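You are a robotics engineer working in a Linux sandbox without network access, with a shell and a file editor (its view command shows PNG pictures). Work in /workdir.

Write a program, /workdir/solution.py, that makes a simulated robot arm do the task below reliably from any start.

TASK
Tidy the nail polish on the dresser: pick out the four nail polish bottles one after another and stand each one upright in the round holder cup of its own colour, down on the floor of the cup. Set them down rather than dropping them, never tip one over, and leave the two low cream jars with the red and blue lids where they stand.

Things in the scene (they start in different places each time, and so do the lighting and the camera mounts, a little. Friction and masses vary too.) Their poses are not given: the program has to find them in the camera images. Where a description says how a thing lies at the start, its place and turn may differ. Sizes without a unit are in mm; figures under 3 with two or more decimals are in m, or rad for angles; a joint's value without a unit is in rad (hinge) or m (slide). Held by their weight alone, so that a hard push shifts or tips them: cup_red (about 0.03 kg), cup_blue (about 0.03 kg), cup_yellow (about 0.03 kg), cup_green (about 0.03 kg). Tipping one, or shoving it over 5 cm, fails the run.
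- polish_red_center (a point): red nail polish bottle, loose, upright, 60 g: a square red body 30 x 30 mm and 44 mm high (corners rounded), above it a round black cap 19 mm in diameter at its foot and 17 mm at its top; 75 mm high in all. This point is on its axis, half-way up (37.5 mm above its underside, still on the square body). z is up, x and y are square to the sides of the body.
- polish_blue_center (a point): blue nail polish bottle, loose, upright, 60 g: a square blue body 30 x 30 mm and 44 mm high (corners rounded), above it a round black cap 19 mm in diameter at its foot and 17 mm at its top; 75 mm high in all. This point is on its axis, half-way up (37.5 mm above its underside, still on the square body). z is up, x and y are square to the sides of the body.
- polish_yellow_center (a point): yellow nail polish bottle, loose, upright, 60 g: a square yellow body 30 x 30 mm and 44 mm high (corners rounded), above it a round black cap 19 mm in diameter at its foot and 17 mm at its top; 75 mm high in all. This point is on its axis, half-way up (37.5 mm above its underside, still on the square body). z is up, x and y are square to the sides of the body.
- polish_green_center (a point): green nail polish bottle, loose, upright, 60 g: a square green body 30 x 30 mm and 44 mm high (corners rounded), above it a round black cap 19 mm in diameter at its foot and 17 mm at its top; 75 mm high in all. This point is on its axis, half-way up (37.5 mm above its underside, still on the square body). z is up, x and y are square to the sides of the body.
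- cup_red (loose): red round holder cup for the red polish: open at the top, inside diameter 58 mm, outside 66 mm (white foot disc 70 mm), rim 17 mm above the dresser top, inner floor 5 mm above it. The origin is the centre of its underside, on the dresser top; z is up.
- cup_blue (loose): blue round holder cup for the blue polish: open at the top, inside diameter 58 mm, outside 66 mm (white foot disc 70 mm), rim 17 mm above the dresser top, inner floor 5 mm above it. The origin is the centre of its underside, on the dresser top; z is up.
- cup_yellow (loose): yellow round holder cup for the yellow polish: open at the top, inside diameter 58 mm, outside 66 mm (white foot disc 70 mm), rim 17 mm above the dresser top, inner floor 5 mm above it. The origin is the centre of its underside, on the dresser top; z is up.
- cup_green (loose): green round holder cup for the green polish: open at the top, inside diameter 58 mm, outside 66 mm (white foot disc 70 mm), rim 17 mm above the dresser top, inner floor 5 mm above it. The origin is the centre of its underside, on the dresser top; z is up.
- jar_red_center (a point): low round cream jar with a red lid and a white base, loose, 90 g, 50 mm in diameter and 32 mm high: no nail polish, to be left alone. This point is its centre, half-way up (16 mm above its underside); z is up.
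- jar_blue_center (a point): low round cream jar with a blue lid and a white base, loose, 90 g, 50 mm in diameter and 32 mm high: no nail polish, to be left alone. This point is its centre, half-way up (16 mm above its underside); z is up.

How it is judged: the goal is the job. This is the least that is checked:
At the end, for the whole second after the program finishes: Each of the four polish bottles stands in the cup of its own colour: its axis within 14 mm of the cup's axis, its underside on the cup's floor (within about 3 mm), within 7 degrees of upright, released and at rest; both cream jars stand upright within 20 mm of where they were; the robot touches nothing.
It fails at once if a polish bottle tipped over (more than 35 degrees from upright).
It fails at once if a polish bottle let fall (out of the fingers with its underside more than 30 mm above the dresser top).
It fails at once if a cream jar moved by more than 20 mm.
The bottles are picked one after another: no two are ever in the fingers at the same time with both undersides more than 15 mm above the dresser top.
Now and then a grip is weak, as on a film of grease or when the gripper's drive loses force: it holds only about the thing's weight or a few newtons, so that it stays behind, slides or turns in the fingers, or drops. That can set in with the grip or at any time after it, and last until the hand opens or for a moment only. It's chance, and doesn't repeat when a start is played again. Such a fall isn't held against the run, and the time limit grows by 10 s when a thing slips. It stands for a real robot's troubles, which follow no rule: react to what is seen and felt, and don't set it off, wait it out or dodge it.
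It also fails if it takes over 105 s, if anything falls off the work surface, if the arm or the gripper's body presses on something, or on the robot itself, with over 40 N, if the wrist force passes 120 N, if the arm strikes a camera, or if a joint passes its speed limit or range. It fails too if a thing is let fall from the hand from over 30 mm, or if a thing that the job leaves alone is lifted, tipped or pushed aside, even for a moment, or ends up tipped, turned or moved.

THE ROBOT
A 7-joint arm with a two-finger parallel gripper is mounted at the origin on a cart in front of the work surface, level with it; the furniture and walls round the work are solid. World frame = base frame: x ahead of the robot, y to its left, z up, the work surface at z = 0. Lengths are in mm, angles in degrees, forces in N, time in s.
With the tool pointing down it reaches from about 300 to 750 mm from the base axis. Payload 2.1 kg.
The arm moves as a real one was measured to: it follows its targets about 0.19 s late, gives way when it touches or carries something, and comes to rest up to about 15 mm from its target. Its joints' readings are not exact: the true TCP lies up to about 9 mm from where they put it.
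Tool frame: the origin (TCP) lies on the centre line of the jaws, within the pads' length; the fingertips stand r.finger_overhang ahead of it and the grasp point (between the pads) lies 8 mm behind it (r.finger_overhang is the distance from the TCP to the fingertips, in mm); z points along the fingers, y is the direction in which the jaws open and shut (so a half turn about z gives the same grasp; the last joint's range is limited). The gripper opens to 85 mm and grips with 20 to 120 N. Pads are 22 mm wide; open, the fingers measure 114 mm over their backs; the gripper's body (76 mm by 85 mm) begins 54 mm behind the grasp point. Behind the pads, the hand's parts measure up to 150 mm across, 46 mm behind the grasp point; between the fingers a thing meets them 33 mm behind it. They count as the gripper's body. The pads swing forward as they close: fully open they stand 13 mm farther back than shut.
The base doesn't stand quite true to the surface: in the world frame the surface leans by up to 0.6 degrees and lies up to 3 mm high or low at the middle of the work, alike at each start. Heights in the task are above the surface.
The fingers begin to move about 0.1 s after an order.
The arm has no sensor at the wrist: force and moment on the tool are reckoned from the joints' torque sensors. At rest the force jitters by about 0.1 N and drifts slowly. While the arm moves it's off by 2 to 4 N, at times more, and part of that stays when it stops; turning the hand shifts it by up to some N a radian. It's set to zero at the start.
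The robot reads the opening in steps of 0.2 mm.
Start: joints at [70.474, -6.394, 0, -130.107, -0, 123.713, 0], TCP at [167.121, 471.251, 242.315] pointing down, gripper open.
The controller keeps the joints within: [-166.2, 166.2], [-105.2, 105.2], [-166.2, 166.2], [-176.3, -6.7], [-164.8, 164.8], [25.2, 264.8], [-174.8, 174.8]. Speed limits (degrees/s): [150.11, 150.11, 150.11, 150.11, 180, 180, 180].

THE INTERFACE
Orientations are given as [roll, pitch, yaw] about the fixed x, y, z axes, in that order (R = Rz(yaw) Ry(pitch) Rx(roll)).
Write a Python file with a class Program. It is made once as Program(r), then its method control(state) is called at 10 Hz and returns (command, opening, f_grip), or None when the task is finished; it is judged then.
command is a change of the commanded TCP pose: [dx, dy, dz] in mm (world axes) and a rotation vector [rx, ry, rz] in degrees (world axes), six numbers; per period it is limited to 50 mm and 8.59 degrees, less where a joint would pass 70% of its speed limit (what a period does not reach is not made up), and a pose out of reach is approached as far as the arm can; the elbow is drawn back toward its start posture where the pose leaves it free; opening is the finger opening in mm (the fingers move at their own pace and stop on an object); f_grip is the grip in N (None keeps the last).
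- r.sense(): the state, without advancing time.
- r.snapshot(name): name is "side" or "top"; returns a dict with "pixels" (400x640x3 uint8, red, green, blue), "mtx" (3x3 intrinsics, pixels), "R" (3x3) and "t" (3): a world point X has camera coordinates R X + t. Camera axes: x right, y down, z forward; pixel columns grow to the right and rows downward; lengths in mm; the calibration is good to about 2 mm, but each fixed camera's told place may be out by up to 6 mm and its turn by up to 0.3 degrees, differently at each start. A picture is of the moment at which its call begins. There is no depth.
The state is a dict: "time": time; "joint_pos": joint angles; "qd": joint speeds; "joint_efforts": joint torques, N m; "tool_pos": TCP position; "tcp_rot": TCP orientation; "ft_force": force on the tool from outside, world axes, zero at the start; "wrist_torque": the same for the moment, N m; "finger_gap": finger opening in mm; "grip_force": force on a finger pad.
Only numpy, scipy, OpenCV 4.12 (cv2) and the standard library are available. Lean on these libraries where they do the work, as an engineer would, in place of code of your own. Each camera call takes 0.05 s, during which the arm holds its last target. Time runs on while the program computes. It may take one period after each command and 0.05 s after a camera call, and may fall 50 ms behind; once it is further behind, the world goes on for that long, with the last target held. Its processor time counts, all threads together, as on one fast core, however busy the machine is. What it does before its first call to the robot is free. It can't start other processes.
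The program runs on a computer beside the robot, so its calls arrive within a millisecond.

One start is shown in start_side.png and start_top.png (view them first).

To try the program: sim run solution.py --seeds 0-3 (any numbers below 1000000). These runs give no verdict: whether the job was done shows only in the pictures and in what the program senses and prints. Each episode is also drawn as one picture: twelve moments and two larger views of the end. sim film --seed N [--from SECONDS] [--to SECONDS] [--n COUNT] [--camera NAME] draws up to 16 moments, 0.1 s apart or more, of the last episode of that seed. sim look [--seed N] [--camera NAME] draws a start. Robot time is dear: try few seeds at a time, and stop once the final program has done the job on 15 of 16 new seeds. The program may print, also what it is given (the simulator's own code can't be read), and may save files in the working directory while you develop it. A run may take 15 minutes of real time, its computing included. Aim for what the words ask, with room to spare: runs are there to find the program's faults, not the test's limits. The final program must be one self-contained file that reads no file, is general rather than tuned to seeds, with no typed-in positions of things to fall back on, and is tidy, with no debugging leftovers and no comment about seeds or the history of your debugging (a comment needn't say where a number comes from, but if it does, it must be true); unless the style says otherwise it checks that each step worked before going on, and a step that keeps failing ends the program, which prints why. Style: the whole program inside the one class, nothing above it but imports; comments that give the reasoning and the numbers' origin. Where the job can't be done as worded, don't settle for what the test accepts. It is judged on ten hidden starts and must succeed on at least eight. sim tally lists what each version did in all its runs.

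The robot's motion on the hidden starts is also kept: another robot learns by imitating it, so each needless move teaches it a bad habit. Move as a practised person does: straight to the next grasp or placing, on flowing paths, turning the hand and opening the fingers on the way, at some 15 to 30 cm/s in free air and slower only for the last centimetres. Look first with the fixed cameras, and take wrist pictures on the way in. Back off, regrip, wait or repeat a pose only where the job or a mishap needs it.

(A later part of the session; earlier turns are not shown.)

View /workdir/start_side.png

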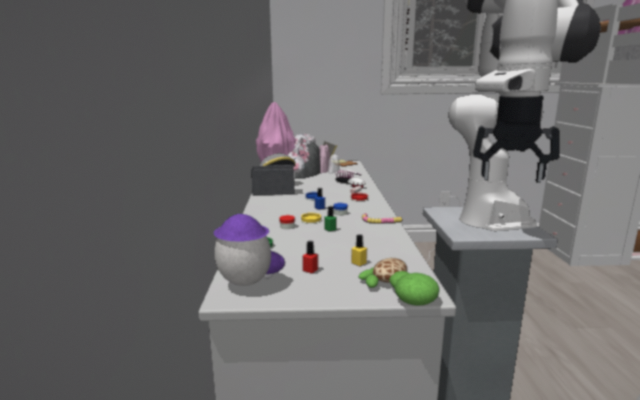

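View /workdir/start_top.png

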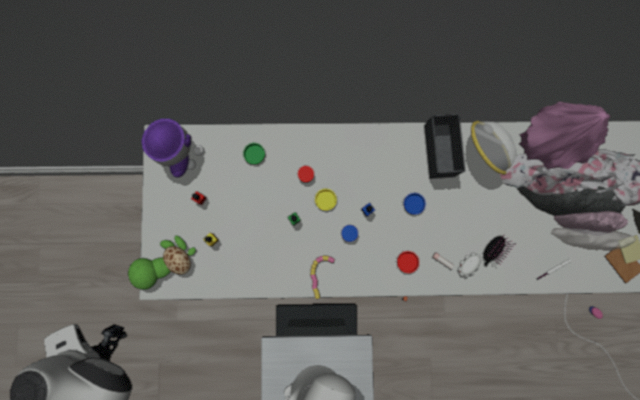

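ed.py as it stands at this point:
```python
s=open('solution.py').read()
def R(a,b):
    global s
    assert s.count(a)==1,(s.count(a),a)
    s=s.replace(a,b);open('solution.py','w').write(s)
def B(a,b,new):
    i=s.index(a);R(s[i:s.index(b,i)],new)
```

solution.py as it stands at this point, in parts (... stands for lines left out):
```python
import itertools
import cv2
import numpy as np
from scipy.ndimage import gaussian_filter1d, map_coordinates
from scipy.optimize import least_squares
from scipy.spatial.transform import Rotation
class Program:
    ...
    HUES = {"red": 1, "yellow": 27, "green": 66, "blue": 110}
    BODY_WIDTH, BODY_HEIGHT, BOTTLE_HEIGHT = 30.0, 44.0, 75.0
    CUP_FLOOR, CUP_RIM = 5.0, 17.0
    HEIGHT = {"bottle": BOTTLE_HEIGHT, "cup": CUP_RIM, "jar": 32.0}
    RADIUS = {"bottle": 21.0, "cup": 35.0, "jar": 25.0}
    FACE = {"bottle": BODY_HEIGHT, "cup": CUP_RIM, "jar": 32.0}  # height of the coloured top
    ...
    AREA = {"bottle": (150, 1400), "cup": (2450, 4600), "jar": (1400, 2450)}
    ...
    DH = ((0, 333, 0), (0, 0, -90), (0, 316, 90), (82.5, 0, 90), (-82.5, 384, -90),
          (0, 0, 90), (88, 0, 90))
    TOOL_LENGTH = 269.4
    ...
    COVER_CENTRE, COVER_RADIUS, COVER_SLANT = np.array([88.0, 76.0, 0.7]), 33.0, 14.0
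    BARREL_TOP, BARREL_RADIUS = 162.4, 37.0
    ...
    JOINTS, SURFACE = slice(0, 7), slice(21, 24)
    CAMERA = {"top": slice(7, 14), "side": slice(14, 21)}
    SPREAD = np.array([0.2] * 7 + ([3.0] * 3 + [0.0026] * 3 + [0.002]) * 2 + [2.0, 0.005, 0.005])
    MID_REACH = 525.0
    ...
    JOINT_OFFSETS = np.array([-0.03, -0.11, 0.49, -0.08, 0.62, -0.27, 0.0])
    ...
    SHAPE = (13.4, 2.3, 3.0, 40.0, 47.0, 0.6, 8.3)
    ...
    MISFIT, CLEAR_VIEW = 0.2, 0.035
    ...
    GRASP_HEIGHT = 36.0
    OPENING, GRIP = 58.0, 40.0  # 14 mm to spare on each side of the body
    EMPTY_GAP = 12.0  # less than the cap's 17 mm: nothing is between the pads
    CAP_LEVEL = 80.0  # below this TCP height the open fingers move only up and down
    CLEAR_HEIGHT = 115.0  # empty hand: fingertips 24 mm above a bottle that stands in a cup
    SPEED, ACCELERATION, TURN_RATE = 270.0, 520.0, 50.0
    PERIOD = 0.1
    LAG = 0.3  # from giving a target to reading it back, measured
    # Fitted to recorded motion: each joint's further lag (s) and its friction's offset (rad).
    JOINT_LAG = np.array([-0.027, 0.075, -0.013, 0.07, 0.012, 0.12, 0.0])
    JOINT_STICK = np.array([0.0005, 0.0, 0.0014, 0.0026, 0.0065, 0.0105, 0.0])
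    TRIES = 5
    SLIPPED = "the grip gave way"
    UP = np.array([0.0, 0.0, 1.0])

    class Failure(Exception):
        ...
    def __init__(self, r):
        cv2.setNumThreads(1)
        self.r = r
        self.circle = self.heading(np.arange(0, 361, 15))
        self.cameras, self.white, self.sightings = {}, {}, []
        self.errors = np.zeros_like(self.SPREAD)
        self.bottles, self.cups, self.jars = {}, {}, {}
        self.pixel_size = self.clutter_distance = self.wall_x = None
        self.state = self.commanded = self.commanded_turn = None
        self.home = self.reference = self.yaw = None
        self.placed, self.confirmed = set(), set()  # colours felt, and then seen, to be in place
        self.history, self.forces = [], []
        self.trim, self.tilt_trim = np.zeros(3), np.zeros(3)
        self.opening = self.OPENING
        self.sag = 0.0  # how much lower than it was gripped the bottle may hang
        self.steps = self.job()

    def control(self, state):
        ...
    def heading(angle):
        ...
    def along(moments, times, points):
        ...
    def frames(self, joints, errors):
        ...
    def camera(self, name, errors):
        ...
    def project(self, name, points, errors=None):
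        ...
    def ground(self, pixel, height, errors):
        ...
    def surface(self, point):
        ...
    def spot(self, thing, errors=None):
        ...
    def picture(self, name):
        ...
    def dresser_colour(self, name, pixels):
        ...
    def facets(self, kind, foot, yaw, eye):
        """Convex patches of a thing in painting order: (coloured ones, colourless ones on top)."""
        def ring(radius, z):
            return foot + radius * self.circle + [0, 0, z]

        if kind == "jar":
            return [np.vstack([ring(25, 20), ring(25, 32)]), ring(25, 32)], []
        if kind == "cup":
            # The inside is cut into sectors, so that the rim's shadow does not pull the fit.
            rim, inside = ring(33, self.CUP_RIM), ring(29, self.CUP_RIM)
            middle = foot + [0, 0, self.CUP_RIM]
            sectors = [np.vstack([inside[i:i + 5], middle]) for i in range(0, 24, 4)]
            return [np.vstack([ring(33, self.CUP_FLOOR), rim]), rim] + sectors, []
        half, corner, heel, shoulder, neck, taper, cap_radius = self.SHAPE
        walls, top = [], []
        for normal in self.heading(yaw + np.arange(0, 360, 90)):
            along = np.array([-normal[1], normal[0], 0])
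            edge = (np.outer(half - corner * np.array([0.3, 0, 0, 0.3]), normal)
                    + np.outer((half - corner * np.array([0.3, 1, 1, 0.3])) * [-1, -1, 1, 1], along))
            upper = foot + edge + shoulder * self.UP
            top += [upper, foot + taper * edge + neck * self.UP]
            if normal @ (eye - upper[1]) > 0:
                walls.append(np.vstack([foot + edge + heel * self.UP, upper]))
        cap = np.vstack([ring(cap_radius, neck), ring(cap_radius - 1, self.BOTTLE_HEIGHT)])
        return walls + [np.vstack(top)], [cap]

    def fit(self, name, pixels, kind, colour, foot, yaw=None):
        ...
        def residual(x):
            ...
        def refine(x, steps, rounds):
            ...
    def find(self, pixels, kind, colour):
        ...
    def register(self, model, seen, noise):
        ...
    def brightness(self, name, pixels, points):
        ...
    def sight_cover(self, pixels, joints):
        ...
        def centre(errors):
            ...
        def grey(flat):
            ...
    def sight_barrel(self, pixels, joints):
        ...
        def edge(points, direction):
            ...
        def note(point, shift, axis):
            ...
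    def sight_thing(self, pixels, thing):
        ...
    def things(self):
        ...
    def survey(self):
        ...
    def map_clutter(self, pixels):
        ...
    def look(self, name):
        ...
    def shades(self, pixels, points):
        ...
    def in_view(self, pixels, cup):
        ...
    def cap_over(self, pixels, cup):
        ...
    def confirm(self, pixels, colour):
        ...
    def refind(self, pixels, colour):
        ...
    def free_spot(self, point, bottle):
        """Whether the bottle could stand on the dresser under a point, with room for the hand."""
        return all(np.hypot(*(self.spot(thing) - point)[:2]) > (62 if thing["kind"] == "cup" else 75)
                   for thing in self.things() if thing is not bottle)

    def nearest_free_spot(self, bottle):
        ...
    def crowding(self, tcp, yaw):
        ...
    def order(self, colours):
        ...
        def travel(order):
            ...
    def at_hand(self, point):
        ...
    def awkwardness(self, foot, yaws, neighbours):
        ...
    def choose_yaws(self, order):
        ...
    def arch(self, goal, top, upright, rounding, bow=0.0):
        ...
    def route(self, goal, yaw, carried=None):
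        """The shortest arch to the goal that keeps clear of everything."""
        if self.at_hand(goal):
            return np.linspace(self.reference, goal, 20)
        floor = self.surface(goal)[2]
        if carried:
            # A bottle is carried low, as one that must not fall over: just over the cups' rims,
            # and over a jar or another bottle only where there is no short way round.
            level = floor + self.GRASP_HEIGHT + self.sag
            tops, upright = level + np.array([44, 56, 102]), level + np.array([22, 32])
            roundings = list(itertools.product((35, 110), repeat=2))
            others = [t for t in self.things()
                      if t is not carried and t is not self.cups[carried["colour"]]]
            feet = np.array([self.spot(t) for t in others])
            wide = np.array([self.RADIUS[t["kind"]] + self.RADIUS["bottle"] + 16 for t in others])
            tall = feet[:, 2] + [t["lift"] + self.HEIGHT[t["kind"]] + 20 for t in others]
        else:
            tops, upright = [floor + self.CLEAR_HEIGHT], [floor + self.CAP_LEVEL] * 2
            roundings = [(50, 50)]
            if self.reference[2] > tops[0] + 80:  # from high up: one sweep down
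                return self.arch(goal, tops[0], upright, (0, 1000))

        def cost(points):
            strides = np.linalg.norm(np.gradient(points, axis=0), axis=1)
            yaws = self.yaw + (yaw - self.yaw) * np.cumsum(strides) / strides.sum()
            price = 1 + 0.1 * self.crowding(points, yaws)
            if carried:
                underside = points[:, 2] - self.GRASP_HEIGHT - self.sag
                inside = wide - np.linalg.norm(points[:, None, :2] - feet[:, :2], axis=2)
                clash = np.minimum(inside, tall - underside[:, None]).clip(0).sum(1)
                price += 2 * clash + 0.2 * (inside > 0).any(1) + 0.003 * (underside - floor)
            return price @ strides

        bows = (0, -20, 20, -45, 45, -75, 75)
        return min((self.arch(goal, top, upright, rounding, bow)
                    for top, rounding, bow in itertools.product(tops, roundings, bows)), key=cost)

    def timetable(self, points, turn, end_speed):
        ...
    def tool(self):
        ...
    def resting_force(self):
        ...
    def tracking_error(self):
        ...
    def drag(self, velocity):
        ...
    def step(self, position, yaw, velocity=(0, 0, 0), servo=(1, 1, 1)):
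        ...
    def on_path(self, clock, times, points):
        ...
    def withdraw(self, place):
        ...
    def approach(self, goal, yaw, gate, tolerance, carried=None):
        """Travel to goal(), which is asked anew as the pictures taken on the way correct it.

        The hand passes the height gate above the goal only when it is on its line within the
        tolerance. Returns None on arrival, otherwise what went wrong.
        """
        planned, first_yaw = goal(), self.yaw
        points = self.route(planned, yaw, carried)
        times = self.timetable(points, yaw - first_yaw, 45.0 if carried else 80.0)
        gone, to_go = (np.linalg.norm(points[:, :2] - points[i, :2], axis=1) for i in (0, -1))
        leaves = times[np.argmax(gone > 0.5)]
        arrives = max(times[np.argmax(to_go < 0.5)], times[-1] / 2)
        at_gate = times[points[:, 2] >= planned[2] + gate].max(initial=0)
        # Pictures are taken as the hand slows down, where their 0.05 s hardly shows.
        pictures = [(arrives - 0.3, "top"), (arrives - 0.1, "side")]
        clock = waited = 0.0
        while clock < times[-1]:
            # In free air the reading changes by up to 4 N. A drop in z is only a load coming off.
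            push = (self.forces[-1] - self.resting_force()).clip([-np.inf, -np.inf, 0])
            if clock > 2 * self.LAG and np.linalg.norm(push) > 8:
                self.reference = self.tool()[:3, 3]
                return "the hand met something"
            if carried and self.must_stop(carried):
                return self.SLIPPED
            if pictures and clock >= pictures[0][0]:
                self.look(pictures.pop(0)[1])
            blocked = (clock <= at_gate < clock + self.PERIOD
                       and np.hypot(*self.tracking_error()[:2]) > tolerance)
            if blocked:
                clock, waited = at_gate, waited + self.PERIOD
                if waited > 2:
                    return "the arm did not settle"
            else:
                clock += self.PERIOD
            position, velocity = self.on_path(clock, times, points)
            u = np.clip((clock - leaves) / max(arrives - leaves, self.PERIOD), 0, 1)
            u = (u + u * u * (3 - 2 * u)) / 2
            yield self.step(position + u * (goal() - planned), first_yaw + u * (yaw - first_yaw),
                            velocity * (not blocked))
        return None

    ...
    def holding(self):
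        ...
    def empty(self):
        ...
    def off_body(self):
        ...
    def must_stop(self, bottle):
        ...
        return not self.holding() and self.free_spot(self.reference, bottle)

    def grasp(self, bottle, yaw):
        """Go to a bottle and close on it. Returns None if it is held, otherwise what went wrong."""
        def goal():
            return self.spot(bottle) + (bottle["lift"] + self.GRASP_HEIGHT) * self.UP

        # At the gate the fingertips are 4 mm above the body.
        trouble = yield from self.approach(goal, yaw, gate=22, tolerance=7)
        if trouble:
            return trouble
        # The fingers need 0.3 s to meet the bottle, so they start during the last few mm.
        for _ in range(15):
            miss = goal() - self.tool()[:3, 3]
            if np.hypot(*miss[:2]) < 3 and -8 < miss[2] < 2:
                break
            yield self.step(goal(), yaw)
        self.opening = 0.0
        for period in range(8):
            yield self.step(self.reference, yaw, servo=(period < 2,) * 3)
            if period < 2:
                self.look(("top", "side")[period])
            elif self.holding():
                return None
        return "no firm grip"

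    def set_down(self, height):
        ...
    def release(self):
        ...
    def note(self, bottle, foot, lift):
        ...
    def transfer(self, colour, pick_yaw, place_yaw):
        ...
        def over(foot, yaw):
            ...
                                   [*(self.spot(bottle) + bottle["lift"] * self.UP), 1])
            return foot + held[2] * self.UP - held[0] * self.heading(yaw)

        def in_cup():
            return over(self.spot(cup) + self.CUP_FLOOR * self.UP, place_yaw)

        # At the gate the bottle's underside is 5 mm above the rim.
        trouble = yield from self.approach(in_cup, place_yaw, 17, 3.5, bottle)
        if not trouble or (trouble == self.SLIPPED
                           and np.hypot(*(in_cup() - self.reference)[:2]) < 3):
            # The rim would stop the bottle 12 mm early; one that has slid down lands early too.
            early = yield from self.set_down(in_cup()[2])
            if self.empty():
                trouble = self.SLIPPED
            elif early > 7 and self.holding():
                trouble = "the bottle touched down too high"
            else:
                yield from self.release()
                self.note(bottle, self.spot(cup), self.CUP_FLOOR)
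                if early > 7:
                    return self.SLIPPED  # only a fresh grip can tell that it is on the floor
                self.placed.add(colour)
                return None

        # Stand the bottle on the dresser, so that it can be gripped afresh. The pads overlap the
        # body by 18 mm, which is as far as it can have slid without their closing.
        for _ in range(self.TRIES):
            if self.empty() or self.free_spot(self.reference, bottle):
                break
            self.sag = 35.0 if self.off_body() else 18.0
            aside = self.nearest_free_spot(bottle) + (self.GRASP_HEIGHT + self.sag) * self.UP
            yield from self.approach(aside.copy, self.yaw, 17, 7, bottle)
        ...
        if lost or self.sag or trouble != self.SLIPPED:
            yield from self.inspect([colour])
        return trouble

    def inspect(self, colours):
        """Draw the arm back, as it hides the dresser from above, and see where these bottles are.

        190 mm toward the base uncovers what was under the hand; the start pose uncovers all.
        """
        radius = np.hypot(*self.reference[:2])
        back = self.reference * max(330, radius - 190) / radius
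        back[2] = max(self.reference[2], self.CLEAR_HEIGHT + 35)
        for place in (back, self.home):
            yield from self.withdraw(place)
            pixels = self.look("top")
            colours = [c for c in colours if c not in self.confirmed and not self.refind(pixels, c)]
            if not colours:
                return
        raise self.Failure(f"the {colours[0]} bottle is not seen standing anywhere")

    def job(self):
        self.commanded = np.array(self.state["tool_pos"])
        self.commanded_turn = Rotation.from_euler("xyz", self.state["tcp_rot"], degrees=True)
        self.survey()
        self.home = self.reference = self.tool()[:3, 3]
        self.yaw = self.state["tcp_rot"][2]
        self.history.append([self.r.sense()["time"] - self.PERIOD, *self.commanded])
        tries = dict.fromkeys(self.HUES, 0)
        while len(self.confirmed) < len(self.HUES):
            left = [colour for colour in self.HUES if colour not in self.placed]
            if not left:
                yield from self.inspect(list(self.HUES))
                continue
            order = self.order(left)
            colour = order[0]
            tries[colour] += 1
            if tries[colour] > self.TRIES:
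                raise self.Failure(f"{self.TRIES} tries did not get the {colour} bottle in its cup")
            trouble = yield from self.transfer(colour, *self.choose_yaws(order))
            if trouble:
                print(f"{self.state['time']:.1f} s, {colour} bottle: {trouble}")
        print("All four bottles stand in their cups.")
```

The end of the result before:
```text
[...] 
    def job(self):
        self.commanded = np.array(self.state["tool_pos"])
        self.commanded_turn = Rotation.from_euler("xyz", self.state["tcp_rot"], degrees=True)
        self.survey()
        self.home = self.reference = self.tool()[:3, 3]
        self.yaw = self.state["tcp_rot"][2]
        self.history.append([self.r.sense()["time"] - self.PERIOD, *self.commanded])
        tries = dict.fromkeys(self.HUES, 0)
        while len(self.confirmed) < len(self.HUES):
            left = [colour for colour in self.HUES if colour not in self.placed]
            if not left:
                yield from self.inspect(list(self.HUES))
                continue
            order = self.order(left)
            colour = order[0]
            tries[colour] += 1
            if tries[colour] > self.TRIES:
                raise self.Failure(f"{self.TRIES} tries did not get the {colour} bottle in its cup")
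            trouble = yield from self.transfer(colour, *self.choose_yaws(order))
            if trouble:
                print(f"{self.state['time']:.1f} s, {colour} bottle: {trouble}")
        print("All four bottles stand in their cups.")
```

```bash
cd /workdir; python3 - <<'E'
from ed import *
R("        if self.at_hand(goal):\n            return np.linspace(self.reference, goal, 20)\n","")
R('''        # At the gate the fingertips are 4 mm above the body.
        trouble = yield from self.approach(goal, yaw, gate=22, tolerance=7)
        if trouble:
            return trouble
''','''        if not self.at_hand(goal()):
            # At the gate the fingertips are 3 mm above the body.
            trouble = yield from self.approach(goal, yaw, gate=22, tolerance=7)
            if trouble:
                return trouble
''')
B("        for normal in self.heading(yaw","            upper = foot",'''        outward = half - corner * np.array([0.3, 0, 0, 0.3])
        sideways = (half - corner * np.array([0.3, 1, 1, 0.3])) * [-1, -1, 1, 1]
        for normal in self.heading(yaw + np.arange(0, 360, 90)):
            edge = np.outer(outward, normal) + np.outer(sideways, [-normal[1], normal[0], 0])
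''')
R('''        return all(np.hypot(*(self.spot(thing) - point)[:2]) > (62 if thing["kind"] == "cup" else 75)
''','''        room = {"cup": 62, "jar": 75, "bottle": 75}  # a cup is lower than the fingertips
        return all(np.hypot(*(self.spot(thing) - point)[:2]) > room[thing["kind"]]
''')
R("self.home = self.reference = self.yaw = None","self.reference = self.yaw = None")
R("self.home = self.reference = self.tool()","self.reference = self.tool()")
R("uncovers what was under the hand; the start pose uncovers all.","uncovers what was under the hand; if not, the arm swings aside.")
R("        for place in (back, self.home):","        swing = Rotation.from_euler(\"z\", -50 if back[1] > 0 else 50, degrees=True)\n        for place in (back, swing.apply(back)):")
R("# In free air the reading changes by up to 4 N. A drop in z is only a load coming off.","# 8 N is twice the reading's usual error in motion. A drop in z is a load coming off.")
R("# Fitted to recorded motion:","# From fits to recorded motion:")
R("in_cup, place_yaw, 17, 3.5, bottle)","in_cup, place_yaw, gate=17, tolerance=3.5,\n                                           carried=bottle)")
R("aside.copy, self.yaw, 17, 7, bottle)","aside.copy, self.yaw, gate=17, tolerance=7, carried=bottle)")
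R("# A bottle is carried low, as one that must not fall over: just over the cups' rims,\n            # and over a jar or another bottle only where there is no short way round.","# The three heights clear a cup, a jar and a bottle by some 25 mm; the lowest with a\n            # short way is best. The arm cuts corners, so it comes straight down from 32 mm.")
E
awk 'length>100' solution.py; sim run solution.py --seeds 100-107 | sed 's/(forces.*limit)//'
```

```text
seed 100: ran (28.46 s, 0.21 s of it while the program computed)
  peaks : {'wrist_N': 7.2, 'joint_speed': 0.4}
  printed:
    All four bottles stand in their cups.
seed 101: ran (30.91 s, 0.26 s of it while the program computed)
  peaks : {'wrist_N': 7.07, 'joint_speed': 0.4}
  printed:
    All four bottles stand in their cups.
seed 102: ran (30.66 s, 0.21 s of it while the program computed)
  peaks : {'wrist_N': 5.71, 'joint_speed': 0.37}
  printed:
    All four bottles stand in their cups.
seed 103: ran (33.14 s, 0.24 s of it while the program computed)
  peaks : {'wrist_N': 8.21, 'joint_speed': 0.38}
  printed:
    All four bottles stand in their cups.
seed 104: ran (30.5 s, 0.25 s of it while the program computed)
  peaks : {'wrist_N': 5.35, 'joint_speed': 0.38}
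  printed:
    All four bottles stand in their cups.
seed 105: ran (30.02 s, 0.37 s of it while the program computed)
  peaks : {'wrist_N': 4.7, 'joint_speed': 0.42}
  printed:
    All four bottles stand in their cups.
seed 106: ran (31.42 s, 0.27 s of it while the program computed)
  peaks : {'wrist_N': 6.45, 'joint_speed': 0.41}
  printed:
    4.6 s, yellow bottle: the grip gave way
    All four bottles stand in their cups.
seed 107: ran (27.12 s, 0.27 s of it while the program computed)
  peaks : {'wrist_N': 6.88, 'joint_speed': 0.37}
  printed:
    All four bottles stand in their cups.
seed 100 drawn, picture: /workdir/pics/film_39_100.png
seed 101 drawn, picture: /workdir/pics/film_39_101.png
seed 102 drawn, picture: /workdir/pics/film_39_102.png
seed 103 drawn, picture: /workdir/pics/film_39_103.png
seed 104 drawn, picture: /workdir/pics/film_39_104.png
seed 105 drawn, picture: /workdir/pics/film_39_105.png
seed 106 drawn, picture: /workdir/pics/film_39_106.png
seed 107 drawn, picture: /workdir/pics/film_39_107.png
8 run
```

```bash
cd /workdir; sim run solution.py --seeds 108-115 | sed 's/(forces.*limit)//'; python3 - <<'E'
import cv2,glob,numpy as np
for k in(0,1):
    I=[]
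    for s in range(100+8*k,108+8*k):
        im=cv2.imread(sorted(glob.glob('pics/film_*_%d.png'%s))[-1])
        a=cv2.resize(im[790:1000,90:490],None,fx=1.5,fy=1.5,interpolation=2);b=cv2.resize(im[855:1005,800:980],(378,315),interpolation=2)
        I.append(cv2.putText(np.hstack([a,b]),str(s),(270,20),0,.6,(0,0,255),2))
    cv2.imwrite('end%d.png'%k,np.vstack([np.hstack(I[i:i+2]) for i in range(0,8,2)]))
E
```

View /workdir/end0.png

View /workdir/end1.png

```text
seed 108: ran (28.94 s, 0.29 s of it while the program computed)
  peaks : {'wrist_N': 9.35, 'joint_speed': 0.38}
  printed:
    All four bottles stand in their cups.
seed 109: ran (29.92 s, 0.17 s of it while the program computed)
  peaks : {'wrist_N': 5.42, 'joint_speed': 0.5}
  printed:
    All four bottles stand in their cups.
seed 110: ran (28.43 s, 0.28 s of it while the program computed)
  peaks : {'wrist_N': 5.54, 'joint_speed': 0.39}
  printed:
    All four bottles stand in their cups.
seed 111: ran (29.0 s, 0.25 s of it while the program computed)
  peaks : {'wrist_N': 6.59, 'joint_speed': 0.36}
  printed:
    All four bottles stand in their cups.
seed 112: ran (29.4 s, 0.25 s of it while the program computed)
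  peaks : {'wrist_N': 5.59, 'joint_speed': 0.39}
  printed:
    All four bottles stand in their cups.
seed 113: ran (27.63 s, 0.38 s of it while the program computed)
  peaks : {'wrist_N': 6.06, 'joint_speed': 0.44}
  printed:
    All four bottles stand in their cups.
seed 114: ran (29.62 s, 0.28 s of it while the program computed)
  peaks : {'wrist_N': 5.32, 'joint_speed': 0.41}
  printed:
    All four bottles stand in their cups.
seed 115: ran (26.74 s, 0.39 s of it while the program computed)
  peaks : {'wrist_N': 7.46, 'joint_speed': 0.34}
  printed:
    All four bottles stand in their cups.
seed 108 drawn, picture: /workdir/pics/film_47_108.png
seed 109 drawn, picture: /workdir/pics/film_47_109.png
seed 110 drawn, picture: /workdir/pics/film_47_110.png
seed 111 drawn, picture: /workdir/pics/film_47_111.png
seed 112 drawn, picture: /workdir/pics/film_47_112.png
seed 113 drawn, picture: /workdir/pics/film_47_113.png
seed 114 drawn, picture: /workdir/pics/film_47_114.png
seed 115 drawn, picture: /workdir/pics/film_47_115.png
8 run
```

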